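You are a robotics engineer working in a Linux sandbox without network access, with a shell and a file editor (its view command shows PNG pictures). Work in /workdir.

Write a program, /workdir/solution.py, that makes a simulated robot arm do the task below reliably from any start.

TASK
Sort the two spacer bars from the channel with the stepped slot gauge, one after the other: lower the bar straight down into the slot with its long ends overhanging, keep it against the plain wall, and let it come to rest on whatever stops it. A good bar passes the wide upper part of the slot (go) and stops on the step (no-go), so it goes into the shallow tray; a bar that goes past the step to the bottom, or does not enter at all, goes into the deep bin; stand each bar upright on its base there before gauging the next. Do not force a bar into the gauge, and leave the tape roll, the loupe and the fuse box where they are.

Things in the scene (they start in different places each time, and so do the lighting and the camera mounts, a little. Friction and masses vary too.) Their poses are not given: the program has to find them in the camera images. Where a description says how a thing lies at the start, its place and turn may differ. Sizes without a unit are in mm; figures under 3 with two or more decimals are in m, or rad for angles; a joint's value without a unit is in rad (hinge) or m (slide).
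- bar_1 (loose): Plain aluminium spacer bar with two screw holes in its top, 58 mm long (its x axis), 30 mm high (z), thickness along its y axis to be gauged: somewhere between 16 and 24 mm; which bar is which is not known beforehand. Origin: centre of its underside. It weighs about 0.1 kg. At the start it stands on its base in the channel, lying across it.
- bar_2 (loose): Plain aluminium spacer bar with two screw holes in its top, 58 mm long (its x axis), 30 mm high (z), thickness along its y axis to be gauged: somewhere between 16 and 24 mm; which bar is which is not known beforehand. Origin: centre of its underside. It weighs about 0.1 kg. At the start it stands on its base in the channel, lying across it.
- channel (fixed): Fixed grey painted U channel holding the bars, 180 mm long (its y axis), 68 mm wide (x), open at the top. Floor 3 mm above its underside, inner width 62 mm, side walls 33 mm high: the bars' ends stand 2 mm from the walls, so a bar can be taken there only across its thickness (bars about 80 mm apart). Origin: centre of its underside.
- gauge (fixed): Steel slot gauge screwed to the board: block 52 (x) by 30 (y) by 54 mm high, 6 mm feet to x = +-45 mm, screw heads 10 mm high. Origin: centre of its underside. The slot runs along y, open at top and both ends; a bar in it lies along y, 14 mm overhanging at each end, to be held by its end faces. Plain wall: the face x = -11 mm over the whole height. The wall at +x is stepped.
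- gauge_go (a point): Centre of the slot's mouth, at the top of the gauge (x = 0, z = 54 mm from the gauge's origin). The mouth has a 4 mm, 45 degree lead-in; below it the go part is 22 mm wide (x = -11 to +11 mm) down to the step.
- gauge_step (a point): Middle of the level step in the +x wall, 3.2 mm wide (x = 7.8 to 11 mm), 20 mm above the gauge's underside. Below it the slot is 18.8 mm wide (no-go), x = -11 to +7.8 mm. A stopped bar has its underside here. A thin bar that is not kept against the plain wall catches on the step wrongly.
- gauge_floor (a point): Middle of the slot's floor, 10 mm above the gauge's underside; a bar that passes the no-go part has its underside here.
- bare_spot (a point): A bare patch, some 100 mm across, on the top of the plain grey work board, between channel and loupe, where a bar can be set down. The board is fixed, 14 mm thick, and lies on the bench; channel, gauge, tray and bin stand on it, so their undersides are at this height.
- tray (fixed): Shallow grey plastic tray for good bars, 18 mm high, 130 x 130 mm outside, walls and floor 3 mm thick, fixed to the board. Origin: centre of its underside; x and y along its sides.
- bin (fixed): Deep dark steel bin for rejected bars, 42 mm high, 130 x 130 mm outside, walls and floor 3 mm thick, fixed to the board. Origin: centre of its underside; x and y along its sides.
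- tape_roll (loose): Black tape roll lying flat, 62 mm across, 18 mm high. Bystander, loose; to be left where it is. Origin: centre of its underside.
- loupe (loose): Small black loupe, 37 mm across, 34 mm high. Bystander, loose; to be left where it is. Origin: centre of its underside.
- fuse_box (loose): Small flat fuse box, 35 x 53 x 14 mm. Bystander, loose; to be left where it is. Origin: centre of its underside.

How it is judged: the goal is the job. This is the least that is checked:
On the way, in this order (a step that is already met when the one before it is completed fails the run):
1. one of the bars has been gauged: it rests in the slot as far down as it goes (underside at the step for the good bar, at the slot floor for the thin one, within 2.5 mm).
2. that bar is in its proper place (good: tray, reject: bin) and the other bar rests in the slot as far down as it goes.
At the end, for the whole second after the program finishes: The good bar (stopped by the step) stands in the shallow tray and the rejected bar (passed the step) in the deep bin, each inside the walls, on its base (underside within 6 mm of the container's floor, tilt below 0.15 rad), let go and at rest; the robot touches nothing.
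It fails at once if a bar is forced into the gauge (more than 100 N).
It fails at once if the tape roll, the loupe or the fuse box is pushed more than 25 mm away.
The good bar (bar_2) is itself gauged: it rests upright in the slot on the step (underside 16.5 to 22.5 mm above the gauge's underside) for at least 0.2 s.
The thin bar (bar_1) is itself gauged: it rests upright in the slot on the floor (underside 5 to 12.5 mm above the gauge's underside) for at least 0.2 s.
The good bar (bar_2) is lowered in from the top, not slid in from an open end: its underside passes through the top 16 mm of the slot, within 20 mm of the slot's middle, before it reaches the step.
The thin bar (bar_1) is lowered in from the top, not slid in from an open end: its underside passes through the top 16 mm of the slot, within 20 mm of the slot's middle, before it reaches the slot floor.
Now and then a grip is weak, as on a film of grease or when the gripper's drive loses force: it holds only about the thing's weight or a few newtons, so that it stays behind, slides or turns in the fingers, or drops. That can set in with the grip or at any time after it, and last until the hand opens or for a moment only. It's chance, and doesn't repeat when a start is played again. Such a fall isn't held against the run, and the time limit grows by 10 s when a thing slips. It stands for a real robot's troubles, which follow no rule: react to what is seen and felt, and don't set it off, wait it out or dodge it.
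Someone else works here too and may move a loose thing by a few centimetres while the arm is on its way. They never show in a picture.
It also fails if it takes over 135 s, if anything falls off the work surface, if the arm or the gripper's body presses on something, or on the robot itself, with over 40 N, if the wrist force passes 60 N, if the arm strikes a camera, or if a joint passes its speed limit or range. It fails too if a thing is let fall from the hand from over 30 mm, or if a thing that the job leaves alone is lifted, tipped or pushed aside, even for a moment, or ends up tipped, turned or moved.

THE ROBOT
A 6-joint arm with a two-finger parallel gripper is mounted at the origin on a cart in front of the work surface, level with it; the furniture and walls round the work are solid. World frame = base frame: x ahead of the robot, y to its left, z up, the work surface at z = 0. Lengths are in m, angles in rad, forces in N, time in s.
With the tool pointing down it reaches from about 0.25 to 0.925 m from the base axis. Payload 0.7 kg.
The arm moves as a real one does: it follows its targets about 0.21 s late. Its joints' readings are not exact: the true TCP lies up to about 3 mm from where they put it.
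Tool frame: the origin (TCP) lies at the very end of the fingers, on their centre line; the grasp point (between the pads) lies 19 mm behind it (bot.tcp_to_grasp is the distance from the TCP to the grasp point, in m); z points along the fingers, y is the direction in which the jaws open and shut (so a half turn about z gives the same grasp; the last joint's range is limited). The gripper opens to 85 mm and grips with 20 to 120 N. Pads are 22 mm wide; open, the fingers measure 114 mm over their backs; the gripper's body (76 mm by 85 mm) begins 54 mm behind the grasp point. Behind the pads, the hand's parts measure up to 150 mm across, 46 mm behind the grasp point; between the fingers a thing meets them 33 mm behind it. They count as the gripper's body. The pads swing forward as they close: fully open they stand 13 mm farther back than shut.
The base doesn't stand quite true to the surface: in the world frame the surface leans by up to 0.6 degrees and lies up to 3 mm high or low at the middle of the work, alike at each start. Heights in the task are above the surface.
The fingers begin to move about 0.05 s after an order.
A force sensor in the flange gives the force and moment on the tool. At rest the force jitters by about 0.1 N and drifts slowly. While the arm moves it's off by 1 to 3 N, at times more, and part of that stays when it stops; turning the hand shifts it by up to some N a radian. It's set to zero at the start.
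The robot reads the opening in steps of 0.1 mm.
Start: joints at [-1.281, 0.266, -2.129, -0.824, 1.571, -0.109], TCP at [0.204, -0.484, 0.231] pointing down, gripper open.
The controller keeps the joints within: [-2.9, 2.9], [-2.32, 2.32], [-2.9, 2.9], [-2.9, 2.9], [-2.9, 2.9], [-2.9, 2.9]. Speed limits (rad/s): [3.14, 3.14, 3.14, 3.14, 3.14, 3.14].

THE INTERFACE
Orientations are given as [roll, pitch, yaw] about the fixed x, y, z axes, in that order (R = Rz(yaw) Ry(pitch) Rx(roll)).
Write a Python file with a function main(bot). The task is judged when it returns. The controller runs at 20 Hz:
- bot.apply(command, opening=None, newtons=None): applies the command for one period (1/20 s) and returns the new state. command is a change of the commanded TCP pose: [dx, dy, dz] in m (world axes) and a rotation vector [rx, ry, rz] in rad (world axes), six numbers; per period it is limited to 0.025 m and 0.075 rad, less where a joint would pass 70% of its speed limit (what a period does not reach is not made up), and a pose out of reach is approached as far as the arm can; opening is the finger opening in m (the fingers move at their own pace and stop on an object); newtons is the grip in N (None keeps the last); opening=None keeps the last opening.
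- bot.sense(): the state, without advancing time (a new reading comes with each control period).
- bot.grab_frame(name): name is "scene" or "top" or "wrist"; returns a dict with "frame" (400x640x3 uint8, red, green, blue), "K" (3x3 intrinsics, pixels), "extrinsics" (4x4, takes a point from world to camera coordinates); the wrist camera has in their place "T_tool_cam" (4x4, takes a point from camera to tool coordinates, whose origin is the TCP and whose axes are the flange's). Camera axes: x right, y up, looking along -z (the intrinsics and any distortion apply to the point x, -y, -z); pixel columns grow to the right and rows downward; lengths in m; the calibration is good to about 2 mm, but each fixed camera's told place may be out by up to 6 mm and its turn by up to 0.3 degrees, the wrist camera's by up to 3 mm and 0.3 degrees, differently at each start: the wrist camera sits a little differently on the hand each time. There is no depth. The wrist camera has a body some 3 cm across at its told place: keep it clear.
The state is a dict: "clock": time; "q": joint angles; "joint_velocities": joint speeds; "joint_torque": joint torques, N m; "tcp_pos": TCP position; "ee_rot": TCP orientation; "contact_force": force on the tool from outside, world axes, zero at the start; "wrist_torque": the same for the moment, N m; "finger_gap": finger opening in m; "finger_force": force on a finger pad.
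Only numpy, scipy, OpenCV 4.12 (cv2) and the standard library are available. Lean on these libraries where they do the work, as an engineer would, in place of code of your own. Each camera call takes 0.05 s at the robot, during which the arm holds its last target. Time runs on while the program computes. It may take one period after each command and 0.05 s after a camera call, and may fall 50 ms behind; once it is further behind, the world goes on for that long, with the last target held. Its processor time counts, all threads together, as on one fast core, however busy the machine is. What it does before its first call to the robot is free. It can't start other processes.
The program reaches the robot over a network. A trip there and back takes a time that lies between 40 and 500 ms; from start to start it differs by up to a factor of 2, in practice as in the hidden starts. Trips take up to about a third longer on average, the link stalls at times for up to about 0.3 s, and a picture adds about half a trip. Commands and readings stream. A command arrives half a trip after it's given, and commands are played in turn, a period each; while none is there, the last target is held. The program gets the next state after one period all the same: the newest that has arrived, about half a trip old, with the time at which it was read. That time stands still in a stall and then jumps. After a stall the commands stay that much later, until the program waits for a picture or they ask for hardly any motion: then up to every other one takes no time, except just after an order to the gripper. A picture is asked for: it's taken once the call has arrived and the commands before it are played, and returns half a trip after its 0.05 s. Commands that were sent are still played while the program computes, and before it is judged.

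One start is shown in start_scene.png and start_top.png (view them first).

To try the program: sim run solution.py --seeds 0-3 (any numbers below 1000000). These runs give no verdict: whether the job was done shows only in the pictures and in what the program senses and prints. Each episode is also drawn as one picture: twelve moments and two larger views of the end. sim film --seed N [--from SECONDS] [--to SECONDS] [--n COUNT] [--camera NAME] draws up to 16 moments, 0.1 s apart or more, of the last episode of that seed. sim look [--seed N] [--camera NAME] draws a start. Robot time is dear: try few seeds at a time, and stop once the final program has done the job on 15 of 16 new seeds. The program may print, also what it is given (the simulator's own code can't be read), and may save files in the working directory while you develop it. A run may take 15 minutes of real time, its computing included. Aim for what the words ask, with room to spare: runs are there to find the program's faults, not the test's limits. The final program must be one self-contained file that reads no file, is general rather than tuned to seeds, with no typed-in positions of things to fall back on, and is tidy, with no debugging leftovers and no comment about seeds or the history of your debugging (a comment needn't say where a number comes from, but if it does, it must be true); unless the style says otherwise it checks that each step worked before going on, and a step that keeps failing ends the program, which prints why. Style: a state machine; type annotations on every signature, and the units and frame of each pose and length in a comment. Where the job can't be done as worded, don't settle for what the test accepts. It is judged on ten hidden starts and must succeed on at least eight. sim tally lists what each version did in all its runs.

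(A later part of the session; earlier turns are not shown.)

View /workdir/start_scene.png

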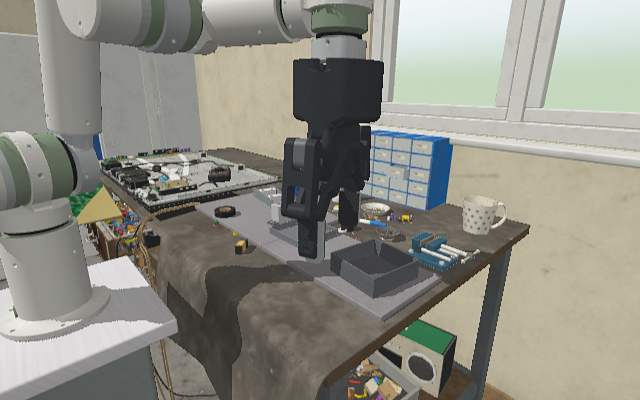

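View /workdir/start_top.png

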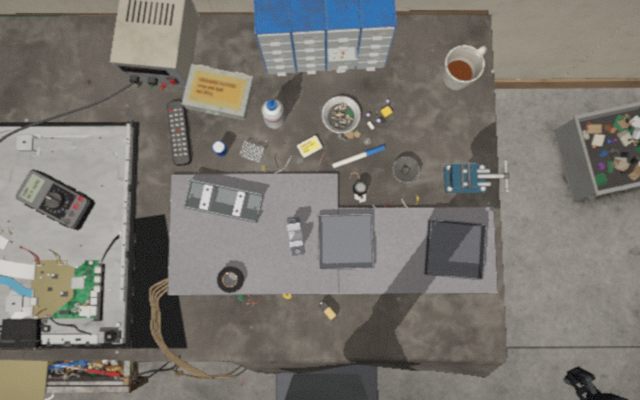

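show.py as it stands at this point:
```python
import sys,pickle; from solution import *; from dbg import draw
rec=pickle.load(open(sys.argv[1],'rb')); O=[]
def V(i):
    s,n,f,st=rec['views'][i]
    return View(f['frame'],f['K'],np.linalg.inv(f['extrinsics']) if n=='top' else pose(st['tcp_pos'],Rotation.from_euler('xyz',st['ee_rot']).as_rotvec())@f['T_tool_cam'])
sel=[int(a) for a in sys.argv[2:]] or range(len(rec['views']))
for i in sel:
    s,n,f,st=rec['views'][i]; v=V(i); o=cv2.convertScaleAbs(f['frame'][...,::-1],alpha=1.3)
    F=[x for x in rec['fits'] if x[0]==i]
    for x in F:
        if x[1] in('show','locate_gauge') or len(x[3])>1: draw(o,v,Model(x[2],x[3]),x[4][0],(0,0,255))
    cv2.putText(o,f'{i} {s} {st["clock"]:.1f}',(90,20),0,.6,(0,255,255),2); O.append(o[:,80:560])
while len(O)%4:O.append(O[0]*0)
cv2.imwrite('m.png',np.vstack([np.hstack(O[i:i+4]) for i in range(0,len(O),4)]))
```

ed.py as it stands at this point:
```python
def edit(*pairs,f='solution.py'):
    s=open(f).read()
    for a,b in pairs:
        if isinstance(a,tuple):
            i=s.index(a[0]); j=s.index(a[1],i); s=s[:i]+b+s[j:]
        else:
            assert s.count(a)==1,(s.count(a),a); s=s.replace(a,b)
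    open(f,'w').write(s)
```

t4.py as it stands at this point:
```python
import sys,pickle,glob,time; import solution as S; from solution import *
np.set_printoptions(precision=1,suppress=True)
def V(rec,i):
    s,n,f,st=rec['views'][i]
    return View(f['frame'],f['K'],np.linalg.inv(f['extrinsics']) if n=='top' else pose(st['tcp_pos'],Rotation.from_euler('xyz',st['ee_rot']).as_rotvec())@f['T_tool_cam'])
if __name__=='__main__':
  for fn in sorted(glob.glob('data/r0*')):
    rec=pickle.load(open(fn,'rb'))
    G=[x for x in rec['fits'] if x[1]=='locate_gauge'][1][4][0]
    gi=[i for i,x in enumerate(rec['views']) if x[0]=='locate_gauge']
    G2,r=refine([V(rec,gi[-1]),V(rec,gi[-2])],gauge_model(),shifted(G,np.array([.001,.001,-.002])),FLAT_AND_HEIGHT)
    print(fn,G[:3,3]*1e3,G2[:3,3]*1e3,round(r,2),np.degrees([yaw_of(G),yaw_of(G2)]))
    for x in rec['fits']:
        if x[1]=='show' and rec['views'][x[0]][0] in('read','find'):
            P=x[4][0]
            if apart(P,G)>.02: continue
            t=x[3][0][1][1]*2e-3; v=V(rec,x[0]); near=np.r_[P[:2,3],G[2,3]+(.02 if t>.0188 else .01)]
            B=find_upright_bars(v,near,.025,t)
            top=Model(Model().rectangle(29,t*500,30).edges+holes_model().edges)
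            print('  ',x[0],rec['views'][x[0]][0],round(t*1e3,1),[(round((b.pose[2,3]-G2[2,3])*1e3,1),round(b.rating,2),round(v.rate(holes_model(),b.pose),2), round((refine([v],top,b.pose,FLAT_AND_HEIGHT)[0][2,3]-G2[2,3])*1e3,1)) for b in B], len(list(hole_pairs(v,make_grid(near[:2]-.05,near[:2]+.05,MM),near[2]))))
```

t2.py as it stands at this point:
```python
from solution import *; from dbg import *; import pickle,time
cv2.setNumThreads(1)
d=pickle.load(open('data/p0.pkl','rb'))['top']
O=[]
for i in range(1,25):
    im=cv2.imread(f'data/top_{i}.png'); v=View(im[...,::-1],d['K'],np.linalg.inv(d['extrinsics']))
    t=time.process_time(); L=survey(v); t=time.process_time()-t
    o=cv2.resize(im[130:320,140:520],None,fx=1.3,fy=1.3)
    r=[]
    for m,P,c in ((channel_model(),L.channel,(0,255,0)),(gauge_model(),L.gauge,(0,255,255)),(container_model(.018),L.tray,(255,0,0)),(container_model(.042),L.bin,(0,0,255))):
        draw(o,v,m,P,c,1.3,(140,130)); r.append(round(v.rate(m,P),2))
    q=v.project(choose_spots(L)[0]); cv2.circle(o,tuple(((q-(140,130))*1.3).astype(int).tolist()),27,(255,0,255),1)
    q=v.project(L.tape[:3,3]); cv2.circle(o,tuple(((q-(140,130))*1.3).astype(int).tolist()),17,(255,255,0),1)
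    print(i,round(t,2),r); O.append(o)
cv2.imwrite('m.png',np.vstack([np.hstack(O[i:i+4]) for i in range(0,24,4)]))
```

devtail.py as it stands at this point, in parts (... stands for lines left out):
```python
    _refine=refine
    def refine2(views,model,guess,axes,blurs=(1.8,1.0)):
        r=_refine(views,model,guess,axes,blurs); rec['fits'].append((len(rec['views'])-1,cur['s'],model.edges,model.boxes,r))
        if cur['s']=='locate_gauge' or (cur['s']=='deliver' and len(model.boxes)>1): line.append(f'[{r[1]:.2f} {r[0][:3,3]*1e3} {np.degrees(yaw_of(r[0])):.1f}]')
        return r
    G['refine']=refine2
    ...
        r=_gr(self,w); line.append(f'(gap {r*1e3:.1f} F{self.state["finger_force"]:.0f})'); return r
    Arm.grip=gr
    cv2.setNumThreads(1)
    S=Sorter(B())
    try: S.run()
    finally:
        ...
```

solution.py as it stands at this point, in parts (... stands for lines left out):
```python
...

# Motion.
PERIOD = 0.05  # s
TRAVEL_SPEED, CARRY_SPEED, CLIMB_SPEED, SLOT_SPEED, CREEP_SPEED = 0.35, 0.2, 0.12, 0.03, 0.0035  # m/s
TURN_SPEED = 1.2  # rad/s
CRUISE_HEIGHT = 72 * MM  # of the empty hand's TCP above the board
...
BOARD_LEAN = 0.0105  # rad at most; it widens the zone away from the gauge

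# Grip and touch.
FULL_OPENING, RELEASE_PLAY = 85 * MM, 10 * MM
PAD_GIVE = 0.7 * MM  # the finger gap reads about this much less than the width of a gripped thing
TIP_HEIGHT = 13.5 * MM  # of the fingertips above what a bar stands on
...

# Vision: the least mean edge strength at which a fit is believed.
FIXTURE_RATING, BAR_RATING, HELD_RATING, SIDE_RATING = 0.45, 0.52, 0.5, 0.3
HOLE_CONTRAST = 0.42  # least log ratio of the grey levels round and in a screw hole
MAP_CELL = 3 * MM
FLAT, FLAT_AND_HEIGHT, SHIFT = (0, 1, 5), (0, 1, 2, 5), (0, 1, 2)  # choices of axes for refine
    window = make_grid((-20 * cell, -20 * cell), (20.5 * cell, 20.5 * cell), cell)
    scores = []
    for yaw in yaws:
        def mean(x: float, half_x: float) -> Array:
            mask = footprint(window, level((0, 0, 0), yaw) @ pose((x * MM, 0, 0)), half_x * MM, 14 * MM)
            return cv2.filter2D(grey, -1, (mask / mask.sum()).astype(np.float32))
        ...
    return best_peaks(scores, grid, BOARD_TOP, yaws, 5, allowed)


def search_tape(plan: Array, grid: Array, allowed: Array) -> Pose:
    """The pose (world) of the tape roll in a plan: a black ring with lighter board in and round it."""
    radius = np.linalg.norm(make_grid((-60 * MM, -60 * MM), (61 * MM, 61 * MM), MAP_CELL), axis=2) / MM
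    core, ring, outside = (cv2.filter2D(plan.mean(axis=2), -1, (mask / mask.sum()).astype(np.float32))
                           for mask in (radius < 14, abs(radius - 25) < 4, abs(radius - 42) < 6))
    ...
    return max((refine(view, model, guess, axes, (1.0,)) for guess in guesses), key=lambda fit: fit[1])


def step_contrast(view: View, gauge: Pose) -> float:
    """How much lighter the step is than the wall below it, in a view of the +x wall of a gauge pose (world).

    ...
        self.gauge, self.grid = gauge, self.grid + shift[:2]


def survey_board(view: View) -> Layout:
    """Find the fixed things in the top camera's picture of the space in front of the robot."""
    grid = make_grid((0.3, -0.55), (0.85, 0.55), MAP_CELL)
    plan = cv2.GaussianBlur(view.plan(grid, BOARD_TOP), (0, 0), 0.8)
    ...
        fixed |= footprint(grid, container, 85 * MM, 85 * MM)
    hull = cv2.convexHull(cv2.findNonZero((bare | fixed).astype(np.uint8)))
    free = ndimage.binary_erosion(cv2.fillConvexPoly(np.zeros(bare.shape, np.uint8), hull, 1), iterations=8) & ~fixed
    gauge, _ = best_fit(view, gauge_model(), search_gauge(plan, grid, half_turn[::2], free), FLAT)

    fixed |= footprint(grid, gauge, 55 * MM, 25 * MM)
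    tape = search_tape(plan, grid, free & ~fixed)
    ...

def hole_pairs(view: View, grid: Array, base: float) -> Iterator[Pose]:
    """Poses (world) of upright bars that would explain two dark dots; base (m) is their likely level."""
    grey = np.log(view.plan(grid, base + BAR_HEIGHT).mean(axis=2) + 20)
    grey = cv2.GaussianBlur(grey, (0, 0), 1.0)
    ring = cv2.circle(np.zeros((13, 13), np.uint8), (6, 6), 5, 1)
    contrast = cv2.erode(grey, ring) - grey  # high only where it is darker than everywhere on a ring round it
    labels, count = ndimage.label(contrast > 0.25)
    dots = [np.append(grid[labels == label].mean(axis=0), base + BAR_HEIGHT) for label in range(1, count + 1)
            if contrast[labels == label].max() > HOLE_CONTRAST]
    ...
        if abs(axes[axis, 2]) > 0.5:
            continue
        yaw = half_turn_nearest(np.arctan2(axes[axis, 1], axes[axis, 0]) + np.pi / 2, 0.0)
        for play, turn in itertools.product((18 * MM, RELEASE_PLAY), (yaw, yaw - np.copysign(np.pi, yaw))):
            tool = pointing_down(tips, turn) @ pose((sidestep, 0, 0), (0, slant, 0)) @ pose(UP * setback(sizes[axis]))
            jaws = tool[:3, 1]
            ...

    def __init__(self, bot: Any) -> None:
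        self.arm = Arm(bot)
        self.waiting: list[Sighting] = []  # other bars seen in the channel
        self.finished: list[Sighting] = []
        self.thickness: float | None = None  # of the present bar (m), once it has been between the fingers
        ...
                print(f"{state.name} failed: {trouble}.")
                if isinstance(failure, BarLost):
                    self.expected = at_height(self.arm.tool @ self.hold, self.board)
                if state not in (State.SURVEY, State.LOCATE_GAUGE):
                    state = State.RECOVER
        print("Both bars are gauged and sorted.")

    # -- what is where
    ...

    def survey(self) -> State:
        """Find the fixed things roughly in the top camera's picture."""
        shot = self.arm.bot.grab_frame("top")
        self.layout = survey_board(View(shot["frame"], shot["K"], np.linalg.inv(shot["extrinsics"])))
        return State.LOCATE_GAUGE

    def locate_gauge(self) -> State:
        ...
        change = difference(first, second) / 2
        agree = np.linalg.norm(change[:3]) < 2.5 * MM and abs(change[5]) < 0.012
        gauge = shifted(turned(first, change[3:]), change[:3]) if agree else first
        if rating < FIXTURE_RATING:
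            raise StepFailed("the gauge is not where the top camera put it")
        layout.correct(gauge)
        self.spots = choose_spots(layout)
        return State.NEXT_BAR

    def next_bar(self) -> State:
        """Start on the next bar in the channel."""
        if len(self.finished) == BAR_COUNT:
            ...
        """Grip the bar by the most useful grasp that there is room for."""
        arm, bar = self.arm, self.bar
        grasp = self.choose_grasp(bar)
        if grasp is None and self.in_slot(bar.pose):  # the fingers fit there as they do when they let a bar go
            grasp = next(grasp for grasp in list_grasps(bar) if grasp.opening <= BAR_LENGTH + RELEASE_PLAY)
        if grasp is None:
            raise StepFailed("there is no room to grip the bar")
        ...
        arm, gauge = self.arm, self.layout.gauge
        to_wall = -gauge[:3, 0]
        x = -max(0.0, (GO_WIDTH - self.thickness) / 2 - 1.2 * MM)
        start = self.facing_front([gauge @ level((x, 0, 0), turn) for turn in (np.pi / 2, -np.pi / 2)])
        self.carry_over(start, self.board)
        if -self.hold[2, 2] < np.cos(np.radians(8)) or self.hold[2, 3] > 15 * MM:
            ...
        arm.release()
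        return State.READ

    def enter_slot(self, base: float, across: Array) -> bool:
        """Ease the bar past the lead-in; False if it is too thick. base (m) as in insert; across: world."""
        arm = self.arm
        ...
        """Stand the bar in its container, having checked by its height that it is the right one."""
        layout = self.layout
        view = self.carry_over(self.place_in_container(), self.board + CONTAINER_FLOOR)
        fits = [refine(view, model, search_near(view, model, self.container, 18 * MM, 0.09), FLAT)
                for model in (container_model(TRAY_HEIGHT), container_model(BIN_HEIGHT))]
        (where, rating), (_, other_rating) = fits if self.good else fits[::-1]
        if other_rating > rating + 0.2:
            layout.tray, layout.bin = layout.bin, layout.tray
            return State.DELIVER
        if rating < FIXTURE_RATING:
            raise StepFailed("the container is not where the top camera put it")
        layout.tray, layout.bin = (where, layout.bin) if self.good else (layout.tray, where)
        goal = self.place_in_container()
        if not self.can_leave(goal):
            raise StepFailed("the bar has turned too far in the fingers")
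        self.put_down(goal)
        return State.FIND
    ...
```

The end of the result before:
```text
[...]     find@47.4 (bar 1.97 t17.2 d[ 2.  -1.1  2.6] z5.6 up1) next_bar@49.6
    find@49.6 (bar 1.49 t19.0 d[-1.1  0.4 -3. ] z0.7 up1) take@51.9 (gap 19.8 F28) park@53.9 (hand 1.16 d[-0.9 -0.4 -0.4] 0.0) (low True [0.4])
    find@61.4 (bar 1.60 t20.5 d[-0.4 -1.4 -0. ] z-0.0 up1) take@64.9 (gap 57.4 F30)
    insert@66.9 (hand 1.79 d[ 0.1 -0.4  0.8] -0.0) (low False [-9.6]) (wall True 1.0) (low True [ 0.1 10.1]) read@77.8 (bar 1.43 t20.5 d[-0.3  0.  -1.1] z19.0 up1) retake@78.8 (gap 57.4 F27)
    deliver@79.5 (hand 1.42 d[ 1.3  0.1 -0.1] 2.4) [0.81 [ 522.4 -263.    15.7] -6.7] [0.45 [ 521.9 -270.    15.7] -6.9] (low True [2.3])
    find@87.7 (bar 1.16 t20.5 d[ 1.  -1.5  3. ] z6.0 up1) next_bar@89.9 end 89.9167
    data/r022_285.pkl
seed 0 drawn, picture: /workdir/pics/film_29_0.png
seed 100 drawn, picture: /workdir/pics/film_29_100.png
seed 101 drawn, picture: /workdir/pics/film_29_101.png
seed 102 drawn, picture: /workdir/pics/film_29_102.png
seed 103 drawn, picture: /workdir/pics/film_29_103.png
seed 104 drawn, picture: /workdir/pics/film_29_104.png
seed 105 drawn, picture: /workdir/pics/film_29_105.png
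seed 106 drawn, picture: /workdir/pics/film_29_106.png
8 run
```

```bash
cd /workdir; python3 show.py data/r016* 0 1; cp m.png m1.png;  python3 show.py data/r023* 0 4 5; cp m.png m2.png; python3 show.py data/r021* 8 14 15 16; cp m.png m3.png; python3 show.py data/r019* 0 9 16 10; python3 -c "
import cv2,numpy as np
cv2.imwrite('m.png',np.vstack([cv2.imread(f'm{k}.png') for k in ('1','2','3','')]))"
python3 - <<'E'
import pickle,glob,numpy as np
np.set_printoptions(precision=1,suppress=True)
for fn in sorted(glob.glob('/workdir/data/r0*'))[16:]:
    rec=pickle.load(open(fn,'rb')); o=fn[-12:]; last=-9
    F=np.array([np.linalg.norm(l[2]['contact_force']-l[3]) for l in rec['log']])
    for i,l in enumerate(rec['log']):
        if F[i]>15 and F[i]==F[max(0,i-8):i+8].max() and i-last>8: o+=f" {l[0]}@{l[2]['clock']:.1f}{l[2]['contact_force']-l[3]}"; last=i
    print(o)
E
```

View /workdir/m.png

```text
r016_128.pkl
r017_737.pkl take@24.8[-8.7  3.  23. ] insert@35.2[-3.6  0.1 18.4] deliver@43.2[-3.4  0.9 16.8] insert@75.2[-4.4  0.2 21. ]
r018_369.pkl take@23.7[-7.4  0.6 21.4] insert@35.4[-3.1  0.7 15.4] insert@75.6[-3.   0.6 18.8]
r019_220.pkl park@20.6[-3.4  0.3 15.9] take@26.5[-9.9  3.4 27.6] insert@37.8[-5.9 -0.1 24.9] deliver@46.8[-4.8  2.  18.7] park@61.2[-3.7  0.2 16.8] take@67.2[-8.2  1.4 25.7] insert@80.7[-8.1  1.  29.7] deliver@90.9[-2.7  2.3 16.9]
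r020_146.pkl park@19.6[-2.7 -0.1 15.4] insert@37.7[-3.   0.3 19.1] insert@78.5[-2.5  0.1 17.6]
/r021_69.pkl insert@35.4[ 1.5 16.9  8.9] retake@36.7[-20.2 -20.1  47.9] insert@76.0[ 13.2  29.8 -12.6] retake@77.1[13.6 29.2 -9.1]
r022_285.pkl insert@38.5[-4.8 -0.  21.7] deliver@47.2[-2.5  1.  15.7] park@61.1[-2.6 -0.5 16. ] insert@77.5[-4.  -0.3 19.2] deliver@87.5[-1.8  1.6 15.5]
r023_701.pkl insert@31.0[-7.4 -0.4 13.1] insert@33.2[-9.4 -0.1 17.1] insert@39.2[-3.3  0.1 15.7] insert@81.3[-3.3 -0.7 19.3]
```

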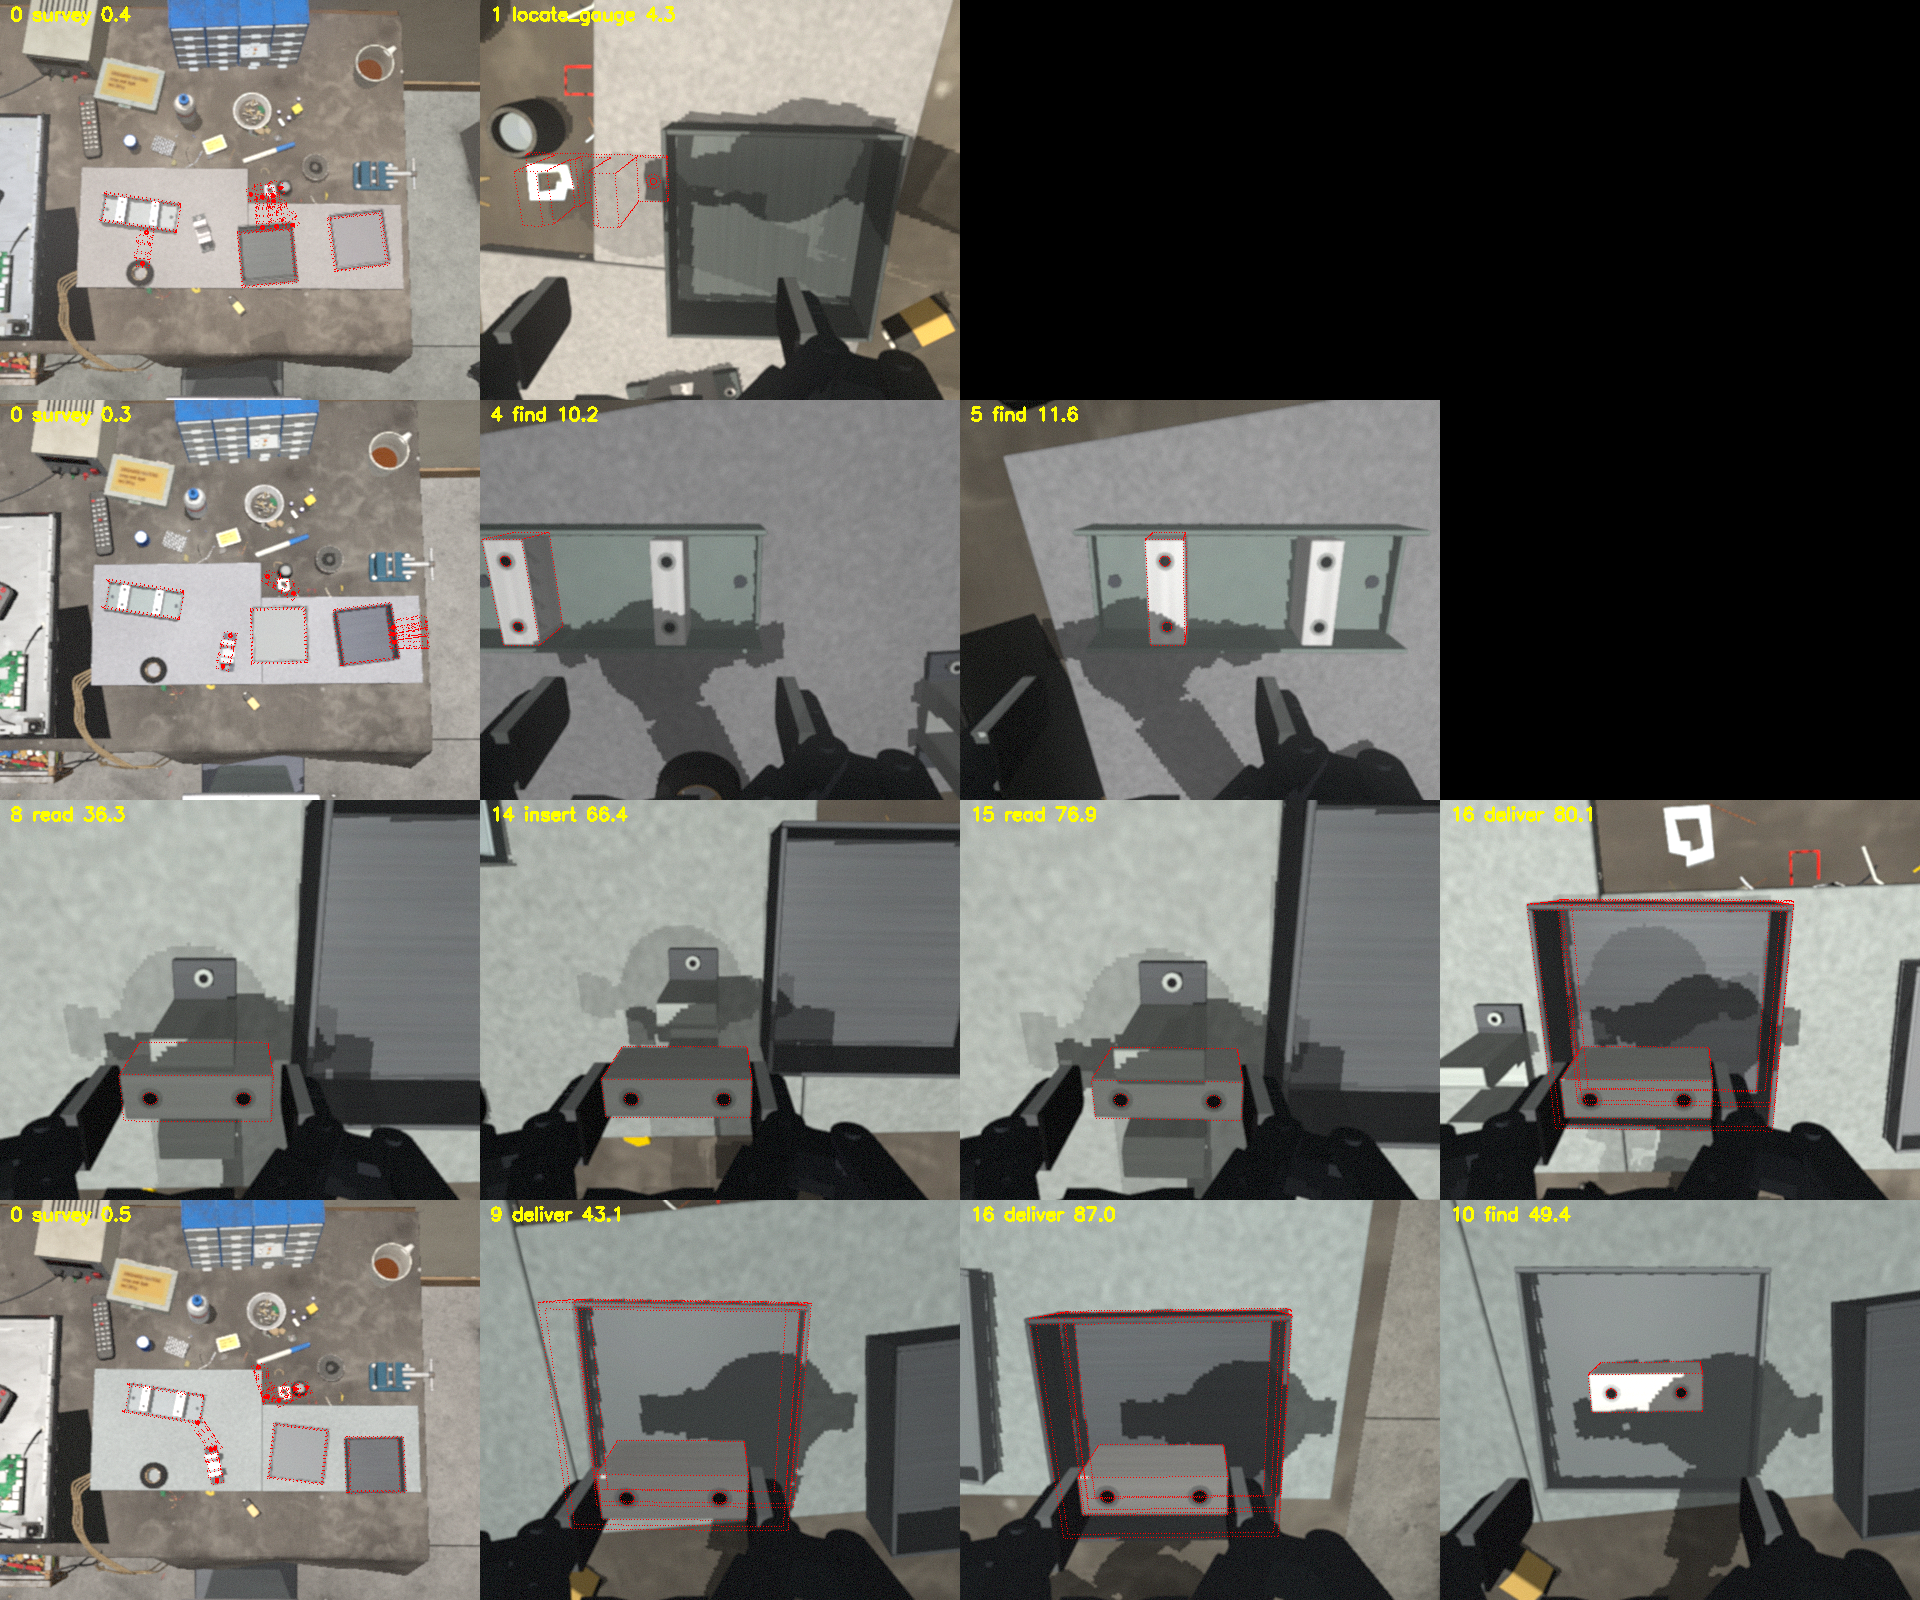

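```bash
cd /workdir; python3 - <<'E'
from ed import edit
edit(
(("        def mean(x: float, half_x","\n\ndef search_tape"),'''        def mean(x: float, y: float, half_x: float, half_y: float) -> Array:
            """Mean grey level in a rectangle (mm, gauge frame) for a gauge at each cell."""
            mask = footprint(window, level((0, 0, 0), yaw) @ pose((x * MM, y * MM, 0)), half_x * MM, half_y * MM)
            return cv2.filter2D(grey, -1, (mask / mask.sum()).astype(np.float32))

        block, contrasts = mean(0, 0, 25, 14), []
        for side in (-1, 1):
            beside = np.maximum(mean(37 * side, 25, 8, 5), mean(37 * side, -25, 8, 5))  # one may be in shadow
            contrasts.append(np.minimum.reduce([block, beside, mean(54 * side, 0, 5, 14)]) - mean(37 * side, 0, 8, 14))
        scores.append(np.minimum(*contrasts))
    return best_peaks(scores, grid, BOARD_TOP, yaws, 8, allowed)
'''),
("def survey_board(view: View) -> Layout:\n    \"\"\"Find the fixed things in the top camera's picture of the space in front of the robot.\"\"\"",
 "def survey_board(view: View, not_gauge: Sequence[Pose]) -> Layout:\n    \"\"\"Find the things on the board in the top camera's picture; not_gauge are places (world) ruled out.\"\"\""),
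('''    gauge, _ = best_fit(view, gauge_model(), search_gauge(plan, grid, half_turn[::2], free), FLAT)
''','''    in_view = cv2.morphologyEx((bare | fixed).astype(np.uint8), cv2.MORPH_CLOSE, np.ones((25, 25)))
    on_board = ndimage.binary_erosion(in_view, iterations=8) | bool(not_gauge)  # a shadow may hide part of the board
    for place in not_gauge:
        on_board &= ~footprint(grid, place, 25 * MM, 25 * MM)
    gauge, _ = best_fit(view, gauge_model(), search_gauge(plan, grid, half_turn[::2], free & on_board), FLAT)
'''),
('''        shot = self.arm.bot.grab_frame("top")
        self.layout = survey_board(View(shot["frame"], shot["K"], np.linalg.inv(shot["extrinsics"])))
''','''        self.layout = survey_board(self.overview, self.not_gauge)
'''),
('''        self.waiting: list[Sighting] = []  #''','''        shot = bot.grab_frame("top")
        self.overview = View(shot["frame"], shot["K"], np.linalg.inv(shot["extrinsics"]))  # with the arm out of the way
        self.not_gauge: list[Pose] = []  # places (world) that looked like the gauge from above but are not
        self.waiting: list[Sighting] = []  #'''),
('''                if state not in (State.SURVEY, State.LOCATE_GAUGE):
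                    state = State.RECOVER
''','''                state = State.SURVEY if state in (State.SURVEY, State.LOCATE_GAUGE) else State.RECOVER
'''),
('''        if rating < FIXTURE_RATING:
            raise StepFailed("the gauge is not where the top camera put it")
        layout.correct(gauge)
''','''        if rating < FIXTURE_RATING:
            self.not_gauge.append(layout.gauge)
            raise StepFailed("the gauge is not where the top camera put it")
        layout.correct(gauge)
        if apart(layout.bin, gauge) < 170 * MM:  # near enough to be in the fingers' way
            layout.bin, _ = fit_container(views[0], BIN_HEIGHT, layout.bin)
'''),
('''def step_contrast(''','''def fit_container(view: View, height: float, guess: Pose) -> tuple[Pose, float]:
    """Fit the pose (world) of a container of the given height (m) near a guess, and rate it."""
    model = container_model(height)
    return refine(view, model, search_near(view, model, guess, 18 * MM, 0.09), FLAT)


def step_contrast('''),
('''        fits = [refine(view, model, search_near(view, model, self.container, 18 * MM, 0.09), FLAT)
                for model in (container_model(TRAY_HEIGHT), container_model(BIN_HEIGHT))]
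''','''        fits = [fit_container(view, height, self.container) for height in (TRAY_HEIGHT, BIN_HEIGHT)]
'''),
("rating + 0.2:\n            layout.tray","rating + 0.25:\n            layout.tray"),
("gauge @ level((x, 0, 0), turn)","gauge @ level((x, y, 0), turn)"),
("        start = self.facing_front([gauge","        y = self.place_along_slot()\n        start = self.facing_front([gauge"),
('''    def enter_slot(''','''    def place_along_slot(self) -> float:
        """Where along the slot (m, gauge y) the bar goes: the middle, unless a neighbour crowds the fingers."""
        layout, points = self.layout, hand_points(BAR_LENGTH, BAR_LENGTH + RELEASE_PLAY)

        def merit(y: float) -> float:
            tips = layout.gauge @ pointing_down((0, y, GAUGE_FLOOR + TIP_HEIGHT), 0.0)
            room = clearance(layout, transform(tips @ pose(UP * setback(BAR_LENGTH)), points), [])
            return min(room, 9 * MM) - 0.1 * abs(y)
        return max(np.arange(-8, 8.1, 2) * MM, key=merit)

    def enter_slot('''),
("FULL_OPENING, RELEASE_PLAY = 85 * MM, 10 * MM","FULL_OPENING, RELEASE_PLAY = 85 * MM, 7 * MM\nAPPROACH_PLAYS = (18 * MM, 10 * MM)  # opening beyond a bar's width on the way in: usual, and where room is short"),
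("itertools.product((18 * MM, RELEASE_PLAY), (yaw","itertools.product(APPROACH_PLAYS, (yaw"),
('''  # the fingers fit there as they do when they let a bar go
            grasp = next(grasp for grasp in list_grasps(bar) if grasp.opening <= BAR_LENGTH + RELEASE_PLAY)''',
'''  # no other grasp will do there, so try the narrowest
            grasp = min((grasp for grasp in list_grasps(bar) if grasp.axis == 0), key=lambda grasp: grasp.opening)'''),
("0.03, 0.0035  # m/s","0.03, 0.003  # m/s"),
("HOLE_CONTRAST = 0.42","HOLE_CONTRAST = 0.32"),
(".mean(axis=2) + 20)",".mean(axis=2) + 12)"),
("ndimage.label(contrast > 0.25)","ndimage.label(contrast > 0.7 * HOLE_CONTRAST)"),
)
edit(("    S=Sorter(B())","    _ps=Sorter.place_along_slot\n    def ps(self):\n        r=_ps(self); line.append(f'(y {r*1e3:.0f})'); return r\n    Sorter.place_along_slot=ps\n    S=Sorter(B())"),f='devtail.py')
E
sed -i 's/survey(v)/survey_board(v,[])/' t2.py t9.py
cat > t11.py <<'E'
from t4 import *
class Bot:
    def __init__(s,f): s.f=f
    def sense(s): return dict(tcp_pos=np.array([.6,0,.1]),ee_rot=np.array([np.pi,0,0]),contact_force=np.zeros(3))
    def grab_frame(s,n): return s.f
for fn in sorted(glob.glob('data/r0*')):
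    rec=pickle.load(open(fn,'rb')); s=Sorter(Bot(rec['views'][0][2])); t0=time.process_time(); s.survey(); t0=time.process_time()-t0; L=s.layout
    G=[x[4][0] for x in rec['fits'] if x[1]=='locate_gauge'][1]; o=f'{fn[5:9]} {t0:.1f}s gauge err {apart(G,L.gauge)*1e3:.0f}'
    if apart(G,L.gauge)>.03: print(o,L.gauge[:3,3]*1e3); continue
    L.correct(G); gi=[i for i,x in enumerate(rec['views']) if x[0]=='locate_gauge']
    if apart(L.bin,G)<.17:
        b=L.bin; L.bin,r=fit_container(V(rec,gi[-2]),BIN_HEIGHT,b); D=[x[4][0] for x in rec['fits'] if x[1]=='deliver' and len(x[3])>1 and x[3][0][1][2]>40 and apart(x[4][0],b)<.03]
        o+=f' bin top {b[:2,3]*1e3} wrist {L.bin[:2,3]*1e3} r{r:.2f} deliver {D[0][:2,3]*1e3 if D else ""} y={s.place_along_slot()*1e3:.0f}'
    n=[]
    for i,x in enumerate(rec['views']):
        if x[0] in('find','read'): n.append(len(find_upright_bars(V(rec,i),np.r_[x[3]['tcp_pos'][:2],G[2,3]+(.015 if x[0]=='read' else 0)],.12 if x[0]=='find' else .025,None)))
    print(o,''.join(map(str,n)))
E
OMP_NUM_THREADS=1 python3 t11.py
for s in $(seq 25 48); do f=$(sim look --seed $s --camera top | awk '{print $2}'); cp $f data/top_$s.png; done
OMP_NUM_THREADS=1 python3 t2.py | awk '{printf "%s ",$4}'; echo; sed 's/range(1,25)/range(25,49)/' t2.py > t2b.py;  OMP_NUM_THREADS=1 python3 t2b.py | awk '{printf "%s ",$4}'
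```

View /workdir/m.png

```text
r000 1.2s gauge err 7 bin top [485.7 -95.2] wrist [481.4 -99.4] r0.60 deliver [481.7 -98.8] y=0 21111111
r001 1.2s gauge err 8 bin top [474.6 -50.4] wrist [471.7 -64.6] r0.98 deliver  y=2 211111111
r002 1.2s gauge err 1 21111111
r003 1.2s gauge err 0 22111111111
r004 1.2s gauge err 5 2211111111
r005 1.3s gauge err 13 31111111
r006 1.2s gauge err 6 bin top [509.   -1.3] wrist [505.9  -4. ] r0.63 deliver [506.8  -4.1] y=0 21111111
r007 1.2s gauge err 8 bin top [474.8 -50.3] wrist [471.8 -64.4] r0.98 deliver [470. -64.] y=2 211111111
r008 1.1s gauge err 9 2211111111
r009 1.1s gauge err 5 bin top [518.  -61.9] wrist [512.8 -64.5] r0.98 deliver  y=0 21010000000010
r010 1.2s gauge err 6 21001111111
r011 1.2s gauge err 4 bin top [517.7 -62. ] wrist [512.7 -64.5] r0.95 deliver [512.1 -63.4] y=0 211111111
r012 1.3s gauge err 5 3110000
r013 1.2s gauge err 3 bin top [483.5 -39.2] wrist [482.9 -43.2] r0.72 deliver [484.6 -41.7] y=0 2111111111
r014 1.3s gauge err 5 311001111111
r015 1.2s gauge err 6 2111001111111
r016 1.3s gauge err 164 [538.6  64.7  14. ]
r017 1.2s gauge err 3 31111111
r018 1.2s gauge err 11 bin top [466.1 -82.6] wrist [469.3 -81.7] r1.00 deliver [469.8 -81.1] y=0 21111111
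r019 1.2s gauge err 8 21111111
r020 1.2s gauge err 15 bin top [465.  -66.4] wrist [461.4 -67.5] r0.97 deliver [460.9 -65.5] y=0 21111111
r021 1.2s gauge err 15 bin top [534.6 -69.3] wrist [539.3 -70.7] r0.91 deliver [539.9 -69.8] y=8 21111111
r022 1.2s gauge err 3 bin top [504.7 -58. ] wrist [504.3 -55.2] r0.67 deliver [505.8 -53.5] y=0 21111111
r023 1.2s gauge err 6 2211111111
0.63, 0.68, 0.65, 0.66, 0.79, 0.65, 0.78, 0.82, 0.54, 0.48, 0.36, 0.96, 0.85, 0.72, 0.86, 0.78, 0.47, 0.78, 0.76, 0.71, 0.43, 0.51, 0.73, 0.66, 
0.62, 0.85, 0.74, 0.64, 0.79, 0.65, 0.42, 0.76, 0.35, 0.9, 0.58, 0.66, 0.78, 0.69, 0.74, 0.79, 0.3, 0.44, 0.93, 0.58, 0.41, 0.72, 0.75, 0.45,
```

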